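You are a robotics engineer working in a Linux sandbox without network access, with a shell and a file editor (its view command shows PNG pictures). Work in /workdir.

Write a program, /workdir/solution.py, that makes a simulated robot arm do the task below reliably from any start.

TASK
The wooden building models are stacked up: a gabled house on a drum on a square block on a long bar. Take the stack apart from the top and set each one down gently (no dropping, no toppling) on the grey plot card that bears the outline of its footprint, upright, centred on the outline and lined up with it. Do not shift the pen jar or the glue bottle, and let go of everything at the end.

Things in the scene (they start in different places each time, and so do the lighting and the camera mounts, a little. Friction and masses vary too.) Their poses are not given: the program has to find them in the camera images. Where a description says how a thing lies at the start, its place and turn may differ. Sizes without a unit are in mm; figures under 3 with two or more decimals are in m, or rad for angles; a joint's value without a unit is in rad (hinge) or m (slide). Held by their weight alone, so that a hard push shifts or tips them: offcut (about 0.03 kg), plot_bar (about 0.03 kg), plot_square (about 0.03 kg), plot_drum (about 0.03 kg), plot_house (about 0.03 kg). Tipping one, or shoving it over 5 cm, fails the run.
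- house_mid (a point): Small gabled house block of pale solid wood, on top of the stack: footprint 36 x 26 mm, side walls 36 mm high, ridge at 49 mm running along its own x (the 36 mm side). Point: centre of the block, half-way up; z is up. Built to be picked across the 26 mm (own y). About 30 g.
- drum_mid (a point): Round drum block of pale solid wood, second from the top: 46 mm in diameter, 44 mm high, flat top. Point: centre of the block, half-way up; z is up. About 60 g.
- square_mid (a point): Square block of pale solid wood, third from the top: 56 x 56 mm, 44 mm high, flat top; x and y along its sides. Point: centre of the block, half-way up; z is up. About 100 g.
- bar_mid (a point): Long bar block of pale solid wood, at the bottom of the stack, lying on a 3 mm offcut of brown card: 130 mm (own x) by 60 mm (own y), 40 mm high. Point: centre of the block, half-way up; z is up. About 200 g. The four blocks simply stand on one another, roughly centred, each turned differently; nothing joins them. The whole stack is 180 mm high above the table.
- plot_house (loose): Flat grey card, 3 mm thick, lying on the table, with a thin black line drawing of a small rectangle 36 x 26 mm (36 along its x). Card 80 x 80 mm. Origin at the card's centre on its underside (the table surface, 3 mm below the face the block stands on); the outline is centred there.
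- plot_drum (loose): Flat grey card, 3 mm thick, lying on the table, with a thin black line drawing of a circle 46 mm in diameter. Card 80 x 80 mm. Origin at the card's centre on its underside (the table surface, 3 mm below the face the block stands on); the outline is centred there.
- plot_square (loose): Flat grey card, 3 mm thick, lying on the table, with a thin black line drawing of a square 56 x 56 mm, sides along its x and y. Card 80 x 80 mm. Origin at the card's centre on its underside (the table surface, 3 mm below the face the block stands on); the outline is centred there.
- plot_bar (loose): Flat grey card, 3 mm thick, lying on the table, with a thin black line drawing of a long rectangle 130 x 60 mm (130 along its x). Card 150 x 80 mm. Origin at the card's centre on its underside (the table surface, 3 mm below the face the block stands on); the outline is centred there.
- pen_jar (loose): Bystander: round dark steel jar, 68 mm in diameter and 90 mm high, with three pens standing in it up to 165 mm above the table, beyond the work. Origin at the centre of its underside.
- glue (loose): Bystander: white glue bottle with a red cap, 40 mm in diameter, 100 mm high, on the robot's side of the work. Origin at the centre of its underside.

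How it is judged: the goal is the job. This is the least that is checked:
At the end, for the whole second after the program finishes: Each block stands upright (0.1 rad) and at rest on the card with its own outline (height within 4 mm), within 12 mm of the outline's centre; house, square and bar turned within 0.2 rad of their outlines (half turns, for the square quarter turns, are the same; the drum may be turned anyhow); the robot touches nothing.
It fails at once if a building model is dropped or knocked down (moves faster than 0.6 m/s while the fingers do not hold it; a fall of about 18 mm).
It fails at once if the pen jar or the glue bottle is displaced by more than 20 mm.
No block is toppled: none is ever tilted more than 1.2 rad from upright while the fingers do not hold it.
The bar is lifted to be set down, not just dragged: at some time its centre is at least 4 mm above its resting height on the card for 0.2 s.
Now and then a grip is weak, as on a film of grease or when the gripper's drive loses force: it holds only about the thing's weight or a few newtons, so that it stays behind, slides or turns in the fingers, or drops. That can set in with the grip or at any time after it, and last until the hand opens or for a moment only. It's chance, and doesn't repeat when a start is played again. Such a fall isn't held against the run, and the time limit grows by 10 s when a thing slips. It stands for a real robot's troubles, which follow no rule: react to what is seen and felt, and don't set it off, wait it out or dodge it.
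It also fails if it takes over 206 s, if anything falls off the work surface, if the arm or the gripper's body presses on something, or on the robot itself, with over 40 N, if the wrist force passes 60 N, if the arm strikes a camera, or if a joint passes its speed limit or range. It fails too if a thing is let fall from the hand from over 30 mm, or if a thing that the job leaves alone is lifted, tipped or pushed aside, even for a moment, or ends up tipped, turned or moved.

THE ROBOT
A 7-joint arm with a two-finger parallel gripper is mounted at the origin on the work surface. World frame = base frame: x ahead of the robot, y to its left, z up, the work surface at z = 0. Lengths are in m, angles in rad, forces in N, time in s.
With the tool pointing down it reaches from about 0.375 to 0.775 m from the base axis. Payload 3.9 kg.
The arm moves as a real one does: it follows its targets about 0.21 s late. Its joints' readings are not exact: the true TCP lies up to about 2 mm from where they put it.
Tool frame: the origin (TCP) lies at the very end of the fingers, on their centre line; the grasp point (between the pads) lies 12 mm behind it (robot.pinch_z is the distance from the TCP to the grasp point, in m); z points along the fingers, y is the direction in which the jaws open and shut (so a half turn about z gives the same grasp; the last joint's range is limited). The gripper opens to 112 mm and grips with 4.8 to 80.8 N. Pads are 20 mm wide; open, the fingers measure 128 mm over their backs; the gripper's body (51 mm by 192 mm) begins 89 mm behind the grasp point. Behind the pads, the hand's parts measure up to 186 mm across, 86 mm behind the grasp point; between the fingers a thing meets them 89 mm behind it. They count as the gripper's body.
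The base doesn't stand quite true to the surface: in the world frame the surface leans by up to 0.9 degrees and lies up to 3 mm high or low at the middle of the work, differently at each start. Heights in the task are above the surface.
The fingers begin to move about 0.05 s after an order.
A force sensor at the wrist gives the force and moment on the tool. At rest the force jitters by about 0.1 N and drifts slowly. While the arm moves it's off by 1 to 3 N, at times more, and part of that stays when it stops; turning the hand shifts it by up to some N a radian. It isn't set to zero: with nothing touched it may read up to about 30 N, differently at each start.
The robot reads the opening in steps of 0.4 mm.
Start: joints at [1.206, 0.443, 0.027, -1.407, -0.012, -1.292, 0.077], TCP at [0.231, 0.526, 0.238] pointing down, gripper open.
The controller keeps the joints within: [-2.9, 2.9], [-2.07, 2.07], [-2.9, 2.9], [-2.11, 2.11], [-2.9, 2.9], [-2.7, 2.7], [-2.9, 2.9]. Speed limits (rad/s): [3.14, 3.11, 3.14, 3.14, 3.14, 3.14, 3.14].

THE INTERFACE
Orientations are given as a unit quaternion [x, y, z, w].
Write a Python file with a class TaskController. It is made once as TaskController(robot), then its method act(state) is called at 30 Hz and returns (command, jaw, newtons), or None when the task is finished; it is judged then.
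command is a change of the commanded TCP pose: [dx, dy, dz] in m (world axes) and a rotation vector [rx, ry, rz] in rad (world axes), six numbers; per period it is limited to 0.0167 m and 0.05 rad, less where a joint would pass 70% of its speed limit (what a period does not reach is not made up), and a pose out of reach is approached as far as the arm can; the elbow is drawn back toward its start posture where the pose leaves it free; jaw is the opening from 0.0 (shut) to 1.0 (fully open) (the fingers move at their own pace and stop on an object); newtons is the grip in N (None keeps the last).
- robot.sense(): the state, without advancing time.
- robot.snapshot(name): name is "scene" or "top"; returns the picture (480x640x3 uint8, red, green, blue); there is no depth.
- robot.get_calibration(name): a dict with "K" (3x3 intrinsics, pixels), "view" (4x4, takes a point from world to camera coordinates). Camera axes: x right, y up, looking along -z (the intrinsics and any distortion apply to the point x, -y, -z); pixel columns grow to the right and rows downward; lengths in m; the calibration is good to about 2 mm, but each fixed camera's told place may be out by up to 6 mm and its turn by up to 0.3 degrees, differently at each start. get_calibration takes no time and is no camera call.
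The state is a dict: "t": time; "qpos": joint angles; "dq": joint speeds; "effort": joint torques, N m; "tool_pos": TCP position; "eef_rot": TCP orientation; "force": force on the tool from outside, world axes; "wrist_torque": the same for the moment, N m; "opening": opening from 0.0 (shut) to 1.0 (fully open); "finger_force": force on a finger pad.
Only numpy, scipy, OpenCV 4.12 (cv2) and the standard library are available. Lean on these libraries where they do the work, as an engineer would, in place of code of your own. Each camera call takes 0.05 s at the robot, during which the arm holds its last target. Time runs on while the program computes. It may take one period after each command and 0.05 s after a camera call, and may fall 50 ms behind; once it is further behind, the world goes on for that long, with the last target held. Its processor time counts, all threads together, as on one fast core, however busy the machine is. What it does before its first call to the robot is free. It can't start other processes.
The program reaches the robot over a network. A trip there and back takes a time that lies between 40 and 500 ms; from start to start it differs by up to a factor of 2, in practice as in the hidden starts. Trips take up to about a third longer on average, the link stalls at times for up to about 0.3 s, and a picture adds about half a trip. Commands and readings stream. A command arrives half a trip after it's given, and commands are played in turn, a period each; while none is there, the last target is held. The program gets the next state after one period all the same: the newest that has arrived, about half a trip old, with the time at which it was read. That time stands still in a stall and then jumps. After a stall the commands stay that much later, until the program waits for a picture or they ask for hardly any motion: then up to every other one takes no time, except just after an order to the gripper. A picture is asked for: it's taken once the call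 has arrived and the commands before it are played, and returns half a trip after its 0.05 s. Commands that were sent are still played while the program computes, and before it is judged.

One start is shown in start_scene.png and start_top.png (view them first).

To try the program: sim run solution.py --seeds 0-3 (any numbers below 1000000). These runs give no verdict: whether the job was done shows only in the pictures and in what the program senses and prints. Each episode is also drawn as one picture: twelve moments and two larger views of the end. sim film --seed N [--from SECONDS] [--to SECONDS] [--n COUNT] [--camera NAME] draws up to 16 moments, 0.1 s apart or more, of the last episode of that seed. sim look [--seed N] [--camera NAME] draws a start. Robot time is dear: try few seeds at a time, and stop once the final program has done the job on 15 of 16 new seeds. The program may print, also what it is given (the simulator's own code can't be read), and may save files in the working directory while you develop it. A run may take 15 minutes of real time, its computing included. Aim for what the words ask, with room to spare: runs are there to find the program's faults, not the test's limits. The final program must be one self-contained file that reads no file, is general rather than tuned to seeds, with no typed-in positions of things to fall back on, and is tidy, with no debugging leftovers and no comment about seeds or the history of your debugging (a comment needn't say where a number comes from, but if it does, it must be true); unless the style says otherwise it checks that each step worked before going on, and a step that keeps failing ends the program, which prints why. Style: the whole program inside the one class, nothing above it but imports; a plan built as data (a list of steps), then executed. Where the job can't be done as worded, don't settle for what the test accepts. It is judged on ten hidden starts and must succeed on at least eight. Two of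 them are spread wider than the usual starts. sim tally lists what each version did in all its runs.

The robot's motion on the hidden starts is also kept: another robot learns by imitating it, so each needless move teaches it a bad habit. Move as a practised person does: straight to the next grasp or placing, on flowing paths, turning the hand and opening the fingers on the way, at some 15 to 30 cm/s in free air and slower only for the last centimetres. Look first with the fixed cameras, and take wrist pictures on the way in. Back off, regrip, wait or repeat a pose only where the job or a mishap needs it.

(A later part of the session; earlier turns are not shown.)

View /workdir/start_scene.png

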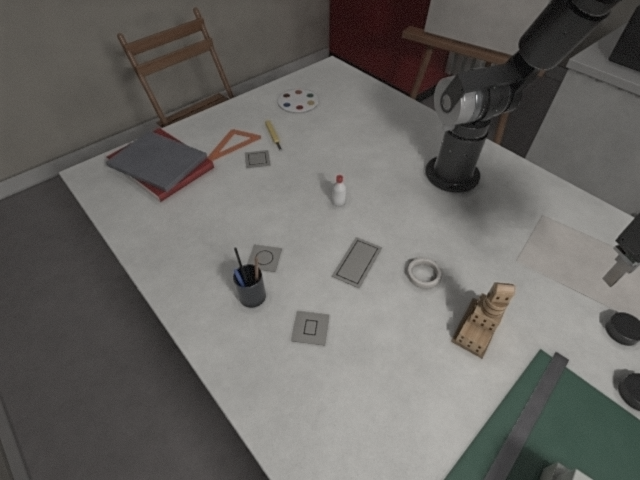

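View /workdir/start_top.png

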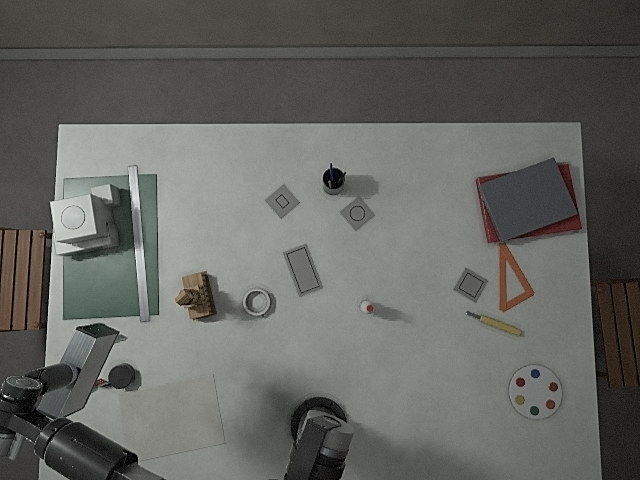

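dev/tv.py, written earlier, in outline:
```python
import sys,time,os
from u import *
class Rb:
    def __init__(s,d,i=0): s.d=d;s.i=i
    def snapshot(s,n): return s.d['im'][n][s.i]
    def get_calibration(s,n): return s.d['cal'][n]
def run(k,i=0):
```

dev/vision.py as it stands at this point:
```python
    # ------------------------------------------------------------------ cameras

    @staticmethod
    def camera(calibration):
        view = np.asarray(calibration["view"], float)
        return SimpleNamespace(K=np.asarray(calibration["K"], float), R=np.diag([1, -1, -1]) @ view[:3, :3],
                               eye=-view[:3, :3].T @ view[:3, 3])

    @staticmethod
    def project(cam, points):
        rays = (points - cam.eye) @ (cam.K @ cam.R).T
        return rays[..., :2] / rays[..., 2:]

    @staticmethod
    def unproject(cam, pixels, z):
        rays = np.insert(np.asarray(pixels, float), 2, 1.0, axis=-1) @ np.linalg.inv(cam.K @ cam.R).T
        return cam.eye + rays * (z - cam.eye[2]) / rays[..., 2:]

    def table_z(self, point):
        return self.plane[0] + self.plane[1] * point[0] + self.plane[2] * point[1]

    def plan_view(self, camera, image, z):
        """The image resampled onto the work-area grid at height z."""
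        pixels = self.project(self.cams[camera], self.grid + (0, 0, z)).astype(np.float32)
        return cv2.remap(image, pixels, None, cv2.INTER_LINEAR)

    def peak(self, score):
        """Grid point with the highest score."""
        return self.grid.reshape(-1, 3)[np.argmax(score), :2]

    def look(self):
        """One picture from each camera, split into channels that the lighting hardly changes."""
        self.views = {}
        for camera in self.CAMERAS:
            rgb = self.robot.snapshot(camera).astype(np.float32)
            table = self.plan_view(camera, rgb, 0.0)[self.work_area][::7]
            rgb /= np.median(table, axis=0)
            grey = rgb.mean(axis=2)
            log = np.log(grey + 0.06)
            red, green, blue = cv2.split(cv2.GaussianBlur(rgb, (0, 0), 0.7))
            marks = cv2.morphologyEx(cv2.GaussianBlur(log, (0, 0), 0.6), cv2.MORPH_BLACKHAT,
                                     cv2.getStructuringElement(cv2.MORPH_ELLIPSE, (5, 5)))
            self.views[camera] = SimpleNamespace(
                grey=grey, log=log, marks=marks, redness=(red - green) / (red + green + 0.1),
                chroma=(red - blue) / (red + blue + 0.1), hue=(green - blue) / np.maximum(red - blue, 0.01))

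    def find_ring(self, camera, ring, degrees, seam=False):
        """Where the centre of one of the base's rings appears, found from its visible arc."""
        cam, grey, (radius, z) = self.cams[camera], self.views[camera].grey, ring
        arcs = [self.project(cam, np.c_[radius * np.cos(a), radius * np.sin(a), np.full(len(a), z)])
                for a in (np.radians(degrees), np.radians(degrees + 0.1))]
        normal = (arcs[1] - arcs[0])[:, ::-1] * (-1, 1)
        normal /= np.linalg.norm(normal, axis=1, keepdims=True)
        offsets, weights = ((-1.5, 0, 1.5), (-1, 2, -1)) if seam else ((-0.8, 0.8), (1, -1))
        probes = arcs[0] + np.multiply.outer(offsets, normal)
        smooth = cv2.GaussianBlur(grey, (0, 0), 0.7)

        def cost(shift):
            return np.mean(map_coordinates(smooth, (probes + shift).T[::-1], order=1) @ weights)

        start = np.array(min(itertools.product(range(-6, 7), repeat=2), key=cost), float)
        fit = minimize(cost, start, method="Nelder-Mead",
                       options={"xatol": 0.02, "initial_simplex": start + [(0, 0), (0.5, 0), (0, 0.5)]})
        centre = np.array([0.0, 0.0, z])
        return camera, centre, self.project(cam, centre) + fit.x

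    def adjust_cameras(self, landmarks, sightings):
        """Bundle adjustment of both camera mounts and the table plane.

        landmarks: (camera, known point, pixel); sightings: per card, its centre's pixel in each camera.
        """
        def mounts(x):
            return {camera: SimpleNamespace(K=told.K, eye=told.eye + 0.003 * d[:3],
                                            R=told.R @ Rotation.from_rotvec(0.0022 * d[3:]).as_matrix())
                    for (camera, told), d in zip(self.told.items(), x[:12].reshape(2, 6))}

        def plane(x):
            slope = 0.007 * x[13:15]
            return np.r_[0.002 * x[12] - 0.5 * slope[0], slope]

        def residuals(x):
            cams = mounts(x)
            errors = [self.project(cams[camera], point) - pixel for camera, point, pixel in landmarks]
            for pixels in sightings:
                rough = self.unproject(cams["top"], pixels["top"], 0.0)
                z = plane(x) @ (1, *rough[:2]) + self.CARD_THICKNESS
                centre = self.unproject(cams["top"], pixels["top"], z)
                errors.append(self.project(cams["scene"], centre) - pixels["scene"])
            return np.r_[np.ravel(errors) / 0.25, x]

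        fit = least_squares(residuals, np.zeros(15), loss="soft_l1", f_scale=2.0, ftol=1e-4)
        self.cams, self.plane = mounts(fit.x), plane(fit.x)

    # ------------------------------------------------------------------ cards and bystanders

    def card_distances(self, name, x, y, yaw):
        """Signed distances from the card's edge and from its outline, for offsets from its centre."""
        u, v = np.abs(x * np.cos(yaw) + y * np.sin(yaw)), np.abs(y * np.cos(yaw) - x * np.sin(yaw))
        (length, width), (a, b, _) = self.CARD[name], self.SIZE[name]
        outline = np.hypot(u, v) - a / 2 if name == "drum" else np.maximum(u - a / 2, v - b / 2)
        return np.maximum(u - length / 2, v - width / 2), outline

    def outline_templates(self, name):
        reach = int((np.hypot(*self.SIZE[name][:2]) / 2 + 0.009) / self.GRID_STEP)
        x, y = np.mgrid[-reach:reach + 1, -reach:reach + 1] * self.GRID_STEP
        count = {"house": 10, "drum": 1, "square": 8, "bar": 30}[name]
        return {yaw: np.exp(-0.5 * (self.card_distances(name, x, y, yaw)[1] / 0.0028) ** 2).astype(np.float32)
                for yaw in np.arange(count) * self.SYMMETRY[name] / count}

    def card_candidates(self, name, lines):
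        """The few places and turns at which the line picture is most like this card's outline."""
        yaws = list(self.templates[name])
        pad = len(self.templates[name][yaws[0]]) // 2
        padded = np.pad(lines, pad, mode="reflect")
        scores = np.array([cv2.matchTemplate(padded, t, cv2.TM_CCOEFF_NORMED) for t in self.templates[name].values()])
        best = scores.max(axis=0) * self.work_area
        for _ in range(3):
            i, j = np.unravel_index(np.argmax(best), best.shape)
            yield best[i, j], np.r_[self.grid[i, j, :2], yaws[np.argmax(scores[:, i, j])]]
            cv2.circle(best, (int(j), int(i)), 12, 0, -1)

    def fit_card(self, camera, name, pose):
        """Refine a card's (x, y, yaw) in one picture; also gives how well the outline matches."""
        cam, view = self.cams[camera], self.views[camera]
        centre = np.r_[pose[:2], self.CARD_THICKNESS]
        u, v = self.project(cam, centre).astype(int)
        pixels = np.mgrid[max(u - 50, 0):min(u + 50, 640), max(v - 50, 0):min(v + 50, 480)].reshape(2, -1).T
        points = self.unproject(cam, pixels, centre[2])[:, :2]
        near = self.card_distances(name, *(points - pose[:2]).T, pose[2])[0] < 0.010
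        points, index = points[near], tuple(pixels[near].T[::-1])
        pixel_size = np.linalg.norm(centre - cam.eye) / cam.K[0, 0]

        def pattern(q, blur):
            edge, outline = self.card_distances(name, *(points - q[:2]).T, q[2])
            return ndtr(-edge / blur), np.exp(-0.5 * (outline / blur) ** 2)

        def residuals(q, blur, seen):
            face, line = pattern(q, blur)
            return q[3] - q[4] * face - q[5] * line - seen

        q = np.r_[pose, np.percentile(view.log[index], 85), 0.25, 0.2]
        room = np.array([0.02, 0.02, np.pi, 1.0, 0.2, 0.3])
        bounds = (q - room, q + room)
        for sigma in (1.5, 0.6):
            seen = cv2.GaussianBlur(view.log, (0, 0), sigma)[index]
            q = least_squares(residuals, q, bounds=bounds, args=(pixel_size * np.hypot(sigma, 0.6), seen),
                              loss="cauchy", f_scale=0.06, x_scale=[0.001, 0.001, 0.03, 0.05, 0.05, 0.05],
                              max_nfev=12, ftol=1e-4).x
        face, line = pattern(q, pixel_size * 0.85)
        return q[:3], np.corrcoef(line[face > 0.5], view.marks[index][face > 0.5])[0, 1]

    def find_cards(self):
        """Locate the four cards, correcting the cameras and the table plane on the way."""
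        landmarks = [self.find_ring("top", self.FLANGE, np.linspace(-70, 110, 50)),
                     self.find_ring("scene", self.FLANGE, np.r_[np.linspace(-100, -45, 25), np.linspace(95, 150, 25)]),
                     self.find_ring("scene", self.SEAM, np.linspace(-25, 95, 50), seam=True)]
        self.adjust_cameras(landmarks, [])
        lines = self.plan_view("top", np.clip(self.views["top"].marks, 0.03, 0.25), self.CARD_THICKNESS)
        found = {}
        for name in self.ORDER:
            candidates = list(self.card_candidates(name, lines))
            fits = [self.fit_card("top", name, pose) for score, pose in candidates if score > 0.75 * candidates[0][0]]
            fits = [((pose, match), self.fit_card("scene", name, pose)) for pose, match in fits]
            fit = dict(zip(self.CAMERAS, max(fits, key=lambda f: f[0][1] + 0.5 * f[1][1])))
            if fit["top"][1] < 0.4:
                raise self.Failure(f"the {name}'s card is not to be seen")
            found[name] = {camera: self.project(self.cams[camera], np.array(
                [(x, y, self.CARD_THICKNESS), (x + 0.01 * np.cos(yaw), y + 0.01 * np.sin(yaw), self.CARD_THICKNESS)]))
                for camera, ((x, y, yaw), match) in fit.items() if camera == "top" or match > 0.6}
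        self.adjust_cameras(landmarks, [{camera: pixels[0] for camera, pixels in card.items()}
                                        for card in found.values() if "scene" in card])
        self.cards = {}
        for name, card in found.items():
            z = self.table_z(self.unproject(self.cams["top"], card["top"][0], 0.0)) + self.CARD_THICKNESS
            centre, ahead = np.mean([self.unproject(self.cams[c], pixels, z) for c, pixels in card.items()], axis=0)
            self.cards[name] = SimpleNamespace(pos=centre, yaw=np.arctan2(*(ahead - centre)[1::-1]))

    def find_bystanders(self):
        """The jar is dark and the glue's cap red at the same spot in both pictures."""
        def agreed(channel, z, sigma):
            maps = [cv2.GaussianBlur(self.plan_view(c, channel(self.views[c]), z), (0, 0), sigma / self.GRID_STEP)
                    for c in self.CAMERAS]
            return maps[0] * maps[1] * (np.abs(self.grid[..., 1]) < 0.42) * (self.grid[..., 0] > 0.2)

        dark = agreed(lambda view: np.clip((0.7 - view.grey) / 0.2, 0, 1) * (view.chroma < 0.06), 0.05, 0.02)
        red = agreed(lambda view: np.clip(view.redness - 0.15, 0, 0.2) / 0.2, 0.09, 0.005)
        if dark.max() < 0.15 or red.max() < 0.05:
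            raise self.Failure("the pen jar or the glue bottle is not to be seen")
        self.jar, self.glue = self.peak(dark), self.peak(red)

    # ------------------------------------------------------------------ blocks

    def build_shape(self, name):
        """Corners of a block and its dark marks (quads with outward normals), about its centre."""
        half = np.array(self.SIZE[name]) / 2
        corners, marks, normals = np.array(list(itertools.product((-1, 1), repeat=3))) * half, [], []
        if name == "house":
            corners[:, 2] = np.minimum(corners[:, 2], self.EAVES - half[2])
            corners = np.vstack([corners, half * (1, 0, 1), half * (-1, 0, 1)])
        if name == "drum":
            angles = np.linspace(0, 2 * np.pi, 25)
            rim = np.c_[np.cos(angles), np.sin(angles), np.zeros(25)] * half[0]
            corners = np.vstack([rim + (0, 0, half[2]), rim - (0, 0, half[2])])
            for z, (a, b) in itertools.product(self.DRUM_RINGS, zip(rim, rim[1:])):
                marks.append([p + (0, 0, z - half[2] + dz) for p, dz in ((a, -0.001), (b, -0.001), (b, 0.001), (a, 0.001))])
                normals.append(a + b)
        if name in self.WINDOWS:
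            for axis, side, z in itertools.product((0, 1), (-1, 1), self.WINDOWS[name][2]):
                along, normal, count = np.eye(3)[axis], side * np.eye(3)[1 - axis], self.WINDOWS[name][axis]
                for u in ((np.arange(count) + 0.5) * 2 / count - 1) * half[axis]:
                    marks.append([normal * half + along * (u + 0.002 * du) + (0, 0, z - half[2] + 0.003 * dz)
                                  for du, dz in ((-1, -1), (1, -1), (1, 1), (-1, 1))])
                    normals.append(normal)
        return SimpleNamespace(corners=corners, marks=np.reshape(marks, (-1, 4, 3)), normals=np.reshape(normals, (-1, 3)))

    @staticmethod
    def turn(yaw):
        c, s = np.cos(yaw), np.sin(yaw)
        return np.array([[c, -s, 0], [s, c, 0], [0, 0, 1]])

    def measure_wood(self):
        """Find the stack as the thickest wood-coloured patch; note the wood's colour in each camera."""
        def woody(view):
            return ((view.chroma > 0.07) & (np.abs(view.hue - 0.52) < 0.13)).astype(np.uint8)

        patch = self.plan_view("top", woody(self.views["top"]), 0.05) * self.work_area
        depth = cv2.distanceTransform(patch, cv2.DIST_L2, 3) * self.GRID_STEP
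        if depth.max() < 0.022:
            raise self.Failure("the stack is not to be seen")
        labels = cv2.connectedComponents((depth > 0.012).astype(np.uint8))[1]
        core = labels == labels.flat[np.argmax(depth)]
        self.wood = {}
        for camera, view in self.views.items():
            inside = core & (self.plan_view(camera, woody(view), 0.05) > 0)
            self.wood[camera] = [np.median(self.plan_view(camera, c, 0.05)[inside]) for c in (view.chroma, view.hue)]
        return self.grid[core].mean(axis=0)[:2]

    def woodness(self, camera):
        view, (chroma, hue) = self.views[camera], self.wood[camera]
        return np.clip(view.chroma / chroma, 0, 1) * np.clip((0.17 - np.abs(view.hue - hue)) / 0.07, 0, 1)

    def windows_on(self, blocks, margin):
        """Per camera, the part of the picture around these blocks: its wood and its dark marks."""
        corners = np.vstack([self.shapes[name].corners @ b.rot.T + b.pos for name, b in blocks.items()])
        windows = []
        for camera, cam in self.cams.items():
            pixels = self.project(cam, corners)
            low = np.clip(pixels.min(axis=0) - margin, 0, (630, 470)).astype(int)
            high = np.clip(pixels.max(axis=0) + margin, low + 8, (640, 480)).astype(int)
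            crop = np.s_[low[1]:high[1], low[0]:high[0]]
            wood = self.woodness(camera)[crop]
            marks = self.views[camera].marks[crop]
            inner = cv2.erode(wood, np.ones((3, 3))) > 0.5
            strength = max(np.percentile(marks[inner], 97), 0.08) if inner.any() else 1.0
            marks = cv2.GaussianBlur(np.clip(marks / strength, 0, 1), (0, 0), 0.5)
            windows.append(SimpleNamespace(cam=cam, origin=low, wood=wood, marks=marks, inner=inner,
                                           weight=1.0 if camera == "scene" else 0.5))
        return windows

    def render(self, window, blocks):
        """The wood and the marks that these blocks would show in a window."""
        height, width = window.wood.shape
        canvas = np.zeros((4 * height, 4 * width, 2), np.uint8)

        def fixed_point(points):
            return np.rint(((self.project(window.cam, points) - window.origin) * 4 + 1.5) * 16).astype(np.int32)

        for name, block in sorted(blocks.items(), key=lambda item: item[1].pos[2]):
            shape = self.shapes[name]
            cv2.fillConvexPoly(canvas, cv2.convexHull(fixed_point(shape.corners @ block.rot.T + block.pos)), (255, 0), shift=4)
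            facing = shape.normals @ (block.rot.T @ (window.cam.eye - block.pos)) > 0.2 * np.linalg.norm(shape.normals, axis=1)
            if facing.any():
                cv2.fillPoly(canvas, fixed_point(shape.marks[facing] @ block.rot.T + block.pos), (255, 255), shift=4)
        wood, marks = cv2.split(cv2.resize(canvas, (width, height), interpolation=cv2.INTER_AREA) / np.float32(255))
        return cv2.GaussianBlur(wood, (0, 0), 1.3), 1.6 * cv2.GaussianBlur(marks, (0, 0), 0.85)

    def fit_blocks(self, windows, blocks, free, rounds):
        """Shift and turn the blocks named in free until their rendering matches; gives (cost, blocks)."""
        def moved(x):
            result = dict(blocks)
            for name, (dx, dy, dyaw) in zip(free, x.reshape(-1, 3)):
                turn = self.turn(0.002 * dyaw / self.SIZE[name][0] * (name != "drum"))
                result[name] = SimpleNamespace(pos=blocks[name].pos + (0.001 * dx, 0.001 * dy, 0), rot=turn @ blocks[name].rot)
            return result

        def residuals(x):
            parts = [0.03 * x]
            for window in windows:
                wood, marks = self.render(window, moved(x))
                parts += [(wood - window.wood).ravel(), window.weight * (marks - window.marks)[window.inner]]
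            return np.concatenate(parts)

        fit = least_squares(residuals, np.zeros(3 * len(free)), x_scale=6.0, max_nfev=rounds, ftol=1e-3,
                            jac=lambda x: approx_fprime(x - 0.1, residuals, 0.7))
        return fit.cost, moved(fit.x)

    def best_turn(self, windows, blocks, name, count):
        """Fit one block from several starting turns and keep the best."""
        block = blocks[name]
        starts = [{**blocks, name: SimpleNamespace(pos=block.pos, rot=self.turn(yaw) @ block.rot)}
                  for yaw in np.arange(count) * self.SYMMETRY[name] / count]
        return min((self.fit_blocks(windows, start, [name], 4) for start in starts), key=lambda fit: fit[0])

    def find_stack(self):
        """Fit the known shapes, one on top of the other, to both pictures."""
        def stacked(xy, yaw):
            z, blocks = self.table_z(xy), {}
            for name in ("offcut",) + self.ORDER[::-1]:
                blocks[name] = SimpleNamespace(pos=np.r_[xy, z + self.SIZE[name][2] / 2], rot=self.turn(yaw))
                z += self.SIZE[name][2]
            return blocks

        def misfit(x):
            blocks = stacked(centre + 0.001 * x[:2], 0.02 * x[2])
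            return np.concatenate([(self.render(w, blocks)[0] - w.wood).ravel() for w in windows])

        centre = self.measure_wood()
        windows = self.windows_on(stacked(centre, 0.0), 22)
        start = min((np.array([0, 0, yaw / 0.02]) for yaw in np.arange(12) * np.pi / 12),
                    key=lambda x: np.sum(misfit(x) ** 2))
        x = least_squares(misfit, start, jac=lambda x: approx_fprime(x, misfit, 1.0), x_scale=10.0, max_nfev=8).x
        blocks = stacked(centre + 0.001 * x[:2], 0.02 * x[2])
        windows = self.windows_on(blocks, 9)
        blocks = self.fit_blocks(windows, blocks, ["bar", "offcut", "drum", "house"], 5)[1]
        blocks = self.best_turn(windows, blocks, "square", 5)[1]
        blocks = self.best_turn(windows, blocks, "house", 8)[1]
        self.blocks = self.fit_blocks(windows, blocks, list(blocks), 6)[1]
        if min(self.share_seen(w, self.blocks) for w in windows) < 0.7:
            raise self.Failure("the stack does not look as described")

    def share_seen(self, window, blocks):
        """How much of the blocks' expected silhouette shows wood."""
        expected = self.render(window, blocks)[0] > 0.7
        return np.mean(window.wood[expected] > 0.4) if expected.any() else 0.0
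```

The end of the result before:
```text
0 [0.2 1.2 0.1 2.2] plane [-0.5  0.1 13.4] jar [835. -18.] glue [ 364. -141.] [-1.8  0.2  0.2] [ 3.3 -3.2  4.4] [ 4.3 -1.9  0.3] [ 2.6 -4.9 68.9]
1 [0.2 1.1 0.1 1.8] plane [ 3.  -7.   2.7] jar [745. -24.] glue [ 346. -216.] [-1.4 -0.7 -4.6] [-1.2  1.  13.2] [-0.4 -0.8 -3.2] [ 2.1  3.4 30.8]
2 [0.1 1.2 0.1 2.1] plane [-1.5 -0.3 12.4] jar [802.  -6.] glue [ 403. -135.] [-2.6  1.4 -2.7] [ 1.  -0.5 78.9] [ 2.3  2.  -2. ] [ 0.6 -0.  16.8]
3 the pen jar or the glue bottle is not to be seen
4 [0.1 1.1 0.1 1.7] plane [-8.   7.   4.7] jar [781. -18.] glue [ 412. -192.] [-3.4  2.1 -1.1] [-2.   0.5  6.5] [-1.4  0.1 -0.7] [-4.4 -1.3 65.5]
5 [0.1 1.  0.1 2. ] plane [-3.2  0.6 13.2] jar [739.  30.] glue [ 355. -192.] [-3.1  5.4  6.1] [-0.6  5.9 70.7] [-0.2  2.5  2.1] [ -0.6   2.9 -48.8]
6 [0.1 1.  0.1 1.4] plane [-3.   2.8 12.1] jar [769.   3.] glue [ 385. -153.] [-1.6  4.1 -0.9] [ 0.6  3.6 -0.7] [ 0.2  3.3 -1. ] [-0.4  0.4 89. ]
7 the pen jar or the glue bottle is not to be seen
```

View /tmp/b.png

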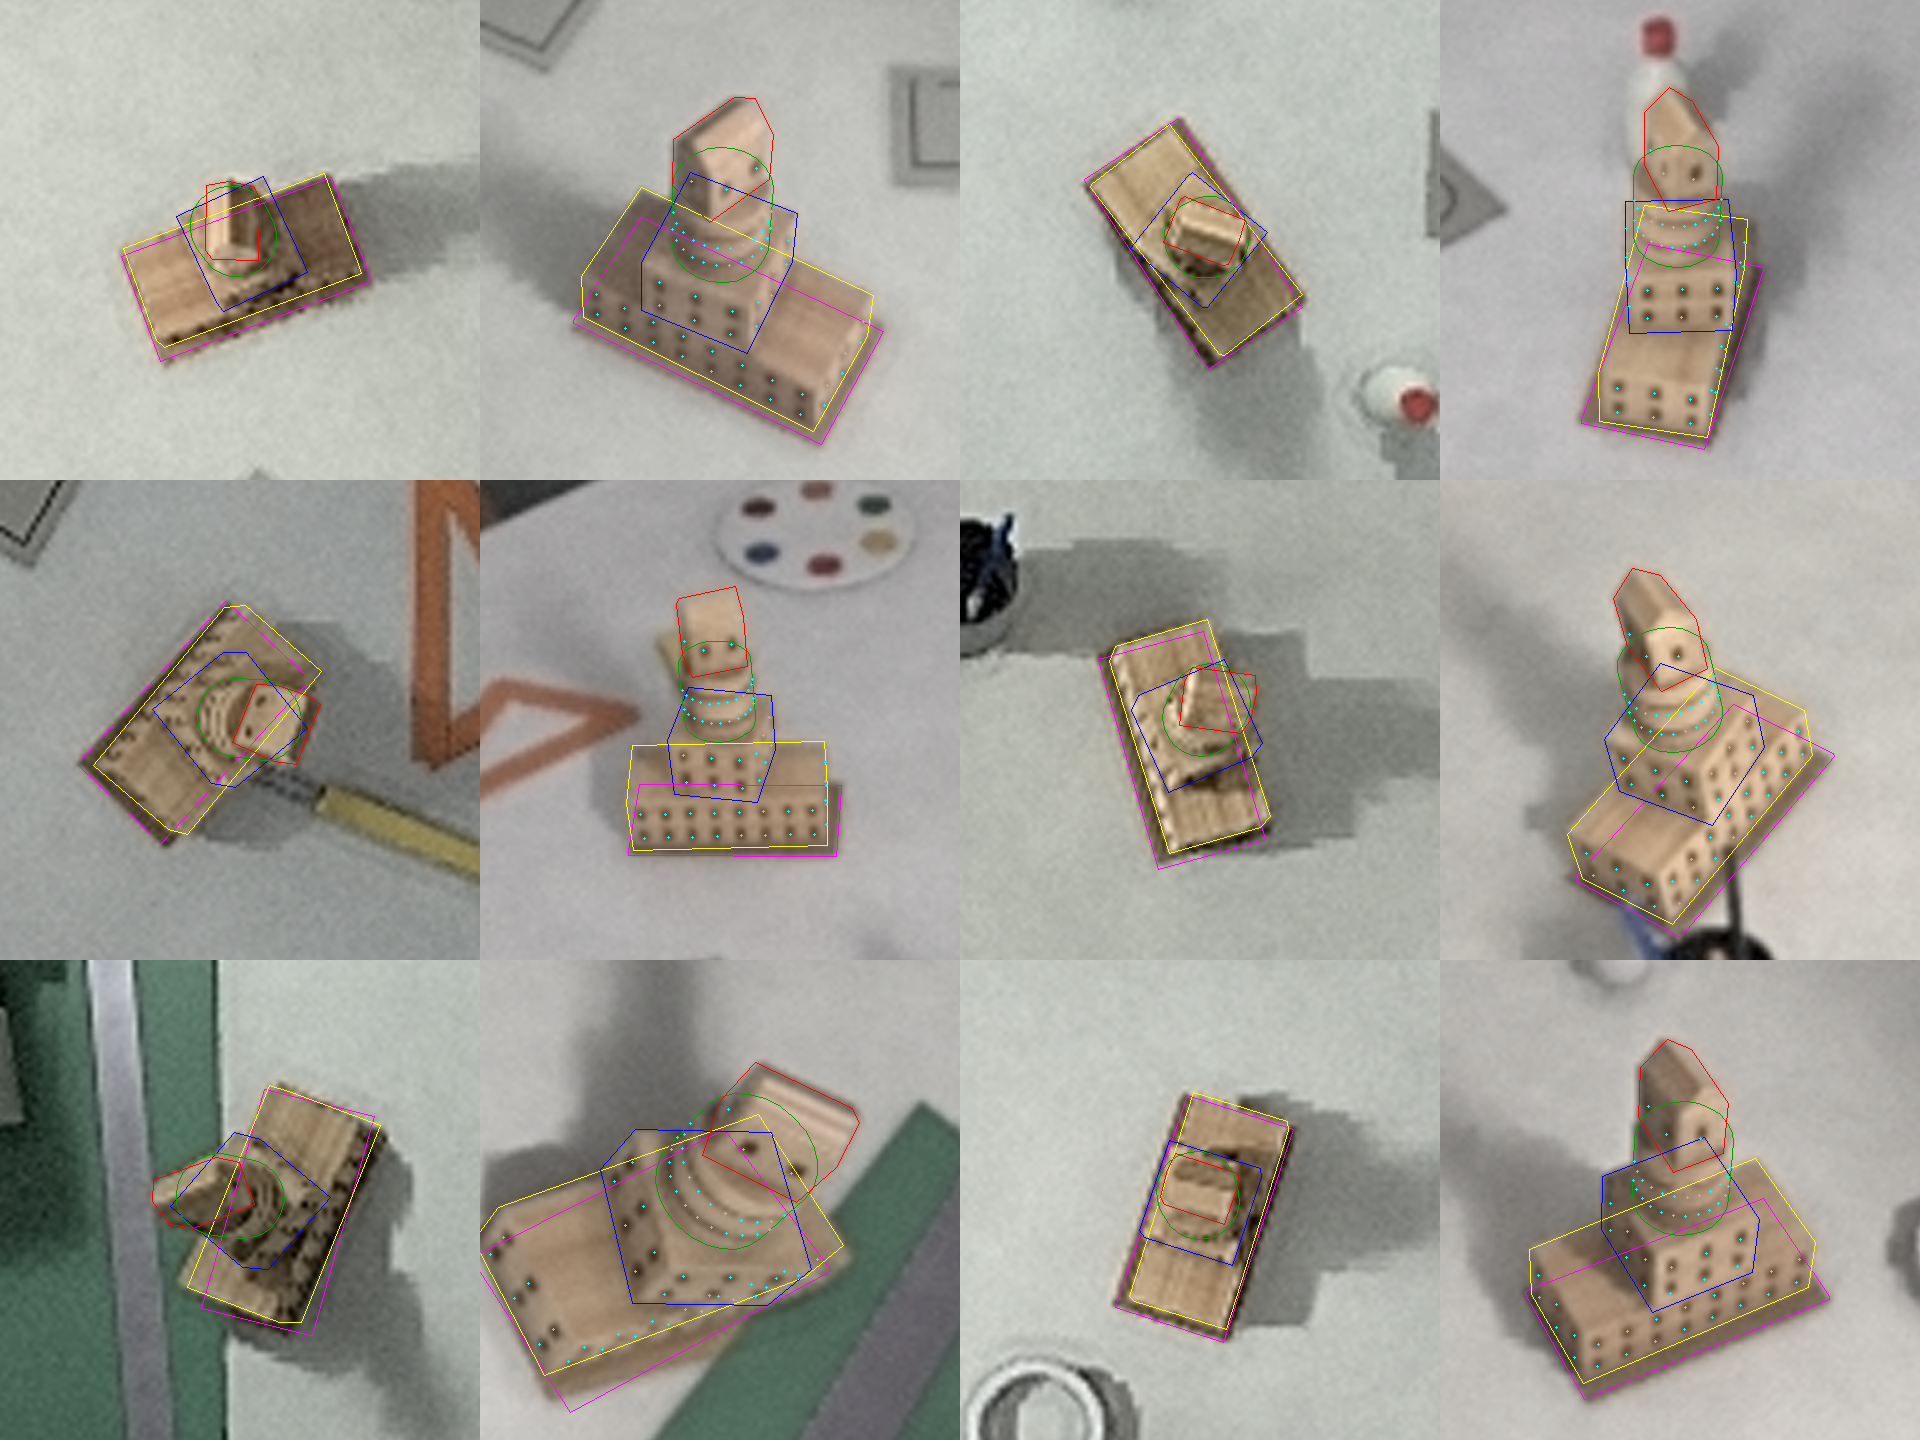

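```bash
cd /workdir/dev; cat > t2.py <<'E'
from tv import *
for k in range(16):
    d=load(k);s=TaskController(Rb(d));s.look()
    try: s.find_cards()
    except Exception as e: print(k,e);continue
    def agreed(ch,z,sg):
        m=[cv2.GaussianBlur(s.plan_view(c, ch(s.views[c]), z), (0, 0), sg/.003) for c in s.CAMERAS]
        p=m[0]*m[1]*(np.abs(s.grid[..., 1]) < 0.42) * (s.grid[..., 0] > 0.2);i=p.argmax();return np.r_[s.peak(p)*1000,m[0].flat[i]*100,m[1].flat[i]*100]
    out=[]
    for n in s.CAMERAS:
        out+=list((s.cams[n].eye-s.told[n].eye)*1000)+list(Rotation.from_matrix(s.told[n].R.T@s.cams[n].R).as_rotvec()*1000)
    print(k,agreed(lambda view: np.clip((0.7 - view.grey) / 0.2, 0, 1) * (view.chroma < 0.06), 0.05, 0.02),agreed(lambda view: np.clip(view.redness - 0.15, 0, 0.2) / 0.2, 0.09, 0.005),s.plane*1000,np.array(out))
# straightness of table edges
for k in (0,3,8):
  d=load(k)
  for n in ('top','scene'):
    g=cv2.GaussianBlur(np.mean(d['im'][n],(0,3)),(0,0),1);gy=np.gradient(g,axis=0)
    if n=='top': us=np.arange(80,560,4);vs=[100+np.argmax(gy[100:145,u]) for u in us];P=[(u,v+.5*(gy[v-1,u]-gy[v+1,u])/(gy[v-1,u]-2*gy[v,u]+gy[v+1,u])) for u,v in zip(us,vs)]
    else:
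      gx=np.gradient(g,axis=1);P=[]
      for v in range(200,476,3):
        u0=int(60+(v-170)*.7);u=u0-30+np.argmax(gx[v,u0-30:u0+30]);P.append((v,u+.5*(gx[v,u-1]-gx[v,u+1])/(gx[v,u-1]-2*gx[v,u]+gx[v,u+1])))
    P=np.array(P);x=(P[:,0]-P[:,0].mean())/np.ptp(P[:,0])*2
    r=least_squares(lambda c:np.polyval(c,x)-P[:,1],np.r_[0,np.polyfit(x,P[:,1],1)],loss='cauchy',f_scale=.3);print(n,'sag px',round(r.x[0],2))
E
python3 t2.py
```

```text
0 [835.  -18.   68.5  81.8] [ 364.  -141.    33.6   16.6] [-0.5  0.1 13.4] [-2.1 -1.6 -0.6  1.3 -2.  -0.3  3.1 -0.1 -3.1  0.1  3.8 -0.9]
1 [745.  -24.   79.1  76.1] [ 346.  -216.    43.6   35.5] [ 3.  -7.   2.7] [ 1.6 -4.9 -0.1  3.5  1.3 -0.2 -2.4 -0.1  2.3  1.2 -1.1 -0.1]
2 [802.   -6.   75.6  75.1] [ 403.  -135.    39.8   21.6] [-1.5 -0.3 12.4] [-3.3 -0.6 -1.8  0.3 -3.2 -0.4  1.  -1.2  4.   3.7  0.5 -0.6]
3 [772.   51.   72.   82.8] [ 379.  -180.    31.3   15.8] [ 2.9 -4.9  2.1] [ 1.2 -0.4  1.8  0.2  1.6 -4.   1.4 -1.5 -3.7  0.2  2.1  1.9]
4 [781.  -18.   74.3  70.7] [ 412.  -192.    29.3   29.5] [-8.   7.   4.7] [-0.4  2.3 -1.  -0.9 -1.  -0.3 -1.  -0.2  1.8 -0.1  0.2  0.9]
5 [739.   30.   76.4  74.4] [ 355.  -192.    46.2   35.6] [-3.2  0.6 13.2] [ 0.2 -0.9  2.2  0.8 -0.3 -2.5 -1.9 -0.2 -2.5 -0.3  1.1  2.8]
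6 [769.    3.   78.   81.6] [ 385.  -153.    42.1   21.6] [-3.   2.8 12.1] [-0.   1.4  0.4 -0.6 -0.7  2.1  1.  -0.7 -0.7  0.1  2.3 -2.6]
7 [736.   30.   75.3  81.4] [ 382.  -198.    31.4   13.2] [-0.4 -0.9  0.1] [-0.2  0.5  1.1 -0.3 -0.4  0.4 -2.8 -0.1  0.8 -0.6 -1.5  0.3]
8 [811.    6.   76.2  83.5] [ 370.  -177.     9.3   13.3] [ 1.8 -2.5  3.7] [ 0.8  2.2 -0.1 -1.6  0.6  0.2 -1.9  0.9 -0.5 -0.5 -1.5  1.2]
9 [760.  -15.   77.2  72.8] [ 388.  -174.    35.3   26.3] [ 0.5 -0.8 -1.2] [-3.8 -1.6  0.1  0.6 -2.8 -2.1  1.5 -2.5  0.8  2.   0.1 -0. ]
10 [748.   -9.   76.   71.8] [ 379.  -186.    14.3   10.1] [ 3.9 -6.6  6.7] [-0.2 -0.8  1.2  0.7 -0.  -1.6 -0.4 -3.6 -0.1  1.3 -0.8 -0.2]
11 [742.   12.   72.4  74.3] [ 379.  -126.    39.2   14.7] [-2.5  4.6 -5.8] [-1.3 -2.6  1.2  2.3 -1.3 -0.3 -1.6 -1.5  1.5 -0.4 -2.3 -0.6]
12 [784.  -54.   72.   78.9] [ 367.  -114.    29.9   28.5] [-5.   1.2 -2.1] [ 3.   0.7 -1.8 -0.6  1.9  0.7 -0.7  2.2 -0.2 -1.2  1.8  0.7]
13 [895.  -99.   79.6  82. ] [ 382.  -174.    21.4   31.6] [ 0.9 -1.   2.2] [-2.4 -1.4 -1.1  1.  -2.2 -0.2  1.4 -0.3  0.6  0.4  0.4 -0.6]
14 [802.   54.   75.3  74.7] [ 340.  -135.    51.8   11.8] [-5.5  5.2 -2.2] [ 0.9 -1.9 -0.9  0.9  0.2  0.5 -0.8 -0.7  2.   1.4  0.2 -1.1]
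15 [778.   -6.   75.6  76.1] [ 418.  -159.    14.    34.1] [-6.1  4.8 13.8] [ 0.2 -1.7 -2.8  1.6 -0.4  1.9 -0.2 -0.2  3.1  1.3  0.2 -2.5]
top sag px 0.11
scene sag px 0.03
top sag px -0.03
scene sag px 0.15
top sag px 0.01
scene sag px 0.13
```

```bash
cd /workdir/dev; python3 - <<'E'
t=open('vision.py').read()
t=t.replace("np.clip(view.redness - 0.15, 0, 0.2) / 0.2, 0.09","np.clip(view.redness - 0.08, 0, 0.15) / 0.15, 0.09").replace("red.max() < 0.05","red.max() < 0.02")
t=t.replace("""            marks = self.views[camera].marks[crop]
""","""            view = self.views[camera]
            foreign = ((view.colour[crop] > 0.07) & (wood < 0.3)) | (view.grey[crop] < 0.2) & (wood < 0.3)
            clear = cv2.dilate(cv2.morphologyEx(foreign.astype(np.uint8), cv2.MORPH_OPEN, np.ones((2, 2))), np.ones((7, 7))) == 0
            marks = view.marks[crop]
""").replace("inner=inner,\n","inner=inner, clear=clear,\n")
t=t.replace("grey=grey, log=log, marks=marks,","grey=grey, log=log, marks=marks, colour=np.hypot(red - green, green - blue) / (red + blue + 0.1),")
t=t.replace("(wood - window.wood).ravel(), window","(wood - window.wood)[window.clear], window").replace("- w.wood).ravel() for","- w.wood)[w.clear] for")
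open('vision.py','w').write(t)
E
cat > t3.py <<'E'
from tv import *
S=[run(k)[1] for k in range(16)]
W=[s.windows_on(s.blocks,9) for s in S]
TC=TaskController
def setp(x):
    TC.WINDOWS={"house": (2, 1, (x[0],)), "square": (3, 3, (x[1], x[2])), "bar": (8, 3, (x[3], x[4]))};TC.DRUM_RINGS=tuple(x[5:7]);TC.SIZE['offcut']=(x[7],x[8],.003)
    sh={n:S[0].build_shape(n) for n in TC.SIZE}
    for s in S:s.shapes=sh
def res(x):
    setp(x/1000);o=[]
    for s,ws in zip(S,W):
        for w in ws:
            a,b=s.render(w,s.blocks);o+=[(a-w.wood)[w.clear],w.weight*(b-w.marks)[w.inner]]
    return np.concatenate(o)
x=np.array([18,11,33,10,30,14.7,29.3,140,70.])
for it in range(4):
    r=least_squares(res,x,jac=lambda x:approx_fprime(x-.05,res,.5),max_nfev=6);x=r.x;print(x,r.cost);setp(x/1000)
    for s,ws in zip(S,W): s.blocks=s.fit_blocks(ws,s.blocks,list(s.blocks),6)[1]
for s in S:
  b=s.blocks;yaw=lambda q:np.degrees(np.arctan2(q.rot[1,0],q.rot[0,0]))
  print(*[np.r_[(b[n].pos-b['bar'].pos)[:2]*1000,(yaw(b[n])-yaw(b['bar'])+45)%90-45] for n in ('offcut','square','drum','house')])
E
python3 t3.py
```

```text
[ 18.8  13.5  32.6  10.2  29.7  14.2  32.2 138.6  72.4] 1172.0201
[ 19.6  13.9  32.8  10.2  29.7  13.7  32.8 138.8  73.5] 1142.2959
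[ 19.6  13.9  32.8  10.2  29.7  13.7  32.8 138.8  73.5] 1131.3282
[ 19.6  13.9  32.8  10.2  29.7  13.7  32.8 138.8  73.5] 1130.6948
[-1.8  0.4  1. ] [ 3.6 -3.3  5.7] [ 4.6 -2.   0.8] [  3.2  -4.6 -20.5]
[ 0.  -2.7 -2.3] [ 0.2  1.5 12.7] [ 2.3 -0.6 -2.1] [ 2.5  2.  31. ]
[-4.2  0.5 -3.4] [  0.9   0.4 -12.3] [ 2.   3.2 -2.5] [ 1.6  0.2 22.2]
[ 2.2 -1.6 -0.4] [ 2.2 -0.4 -1. ] [ 4.2 -0.6  0.5] [  5.5  -1.8 -12.6]
[-0.5  1.3 -2.2] [-2.2  0.9  5.8] [-2.3  0.1 -1.4] [ -4.3   0.4 -24.6]
[-0.3  9.3 -5.3] [  1.3   4.9 -18.6] [ 1.3  2.2 -3. ] [ 0.7  2.4 40.9]
[-1.7  4.  -0.8] [ 0.4  3.7 -0.7] [ 0.4  3.4 -1.1] [-0.5  0.4 -1.2]
[-1.6  2.2  1.1] [ 1.2 -0.7  4. ] [ 1.6 -1.4  2. ] [ 1.6 -1.6 30.5]
[ 0.5 -0.5  0.7] [-2.2  1.9 -2.3] [-0.6  1.9  0.6] [-1.4  0.3 -6.6]
[-2.9 -4.5 -4.5] [  0.1   5.4 -19. ] [ 1.2  4.  -4.1] [  1.5   2.4 -26.5]
[-0.2 -4.1  0.8] [-2.1  1.8  2.4] [-2.1 -0.2  1.1] [ -2.3  -0.9 -21. ]
[ 1.2 -5.5 -1.9] [-1.7  0.1  4.5] [-1.4 -0.1 -0.6] [-2.4  1.7 33.3]
[0.1 0.2 0.5] [-0.9  1.2 -7.3] [-1.7  0.   1.1] [ -1.1   1.  -36.7]
[-5.4  1.9 -2.7] [ -2.2   0.7 -12.1] [-3.2  1.6 -1.8] [ -3.9   0.6 -39.1]
[-3.4 -1.6  2.3] [ -4.4   0.8 -16. ] [-4.1  2.4  0.8] [-3.5  1.9 39.8]
[-2.5 -2.4 -1.8] [-0.8  1.   9.2] [-0.7  1.1 -1.1] [-2.1 -0.2 43.1]
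```

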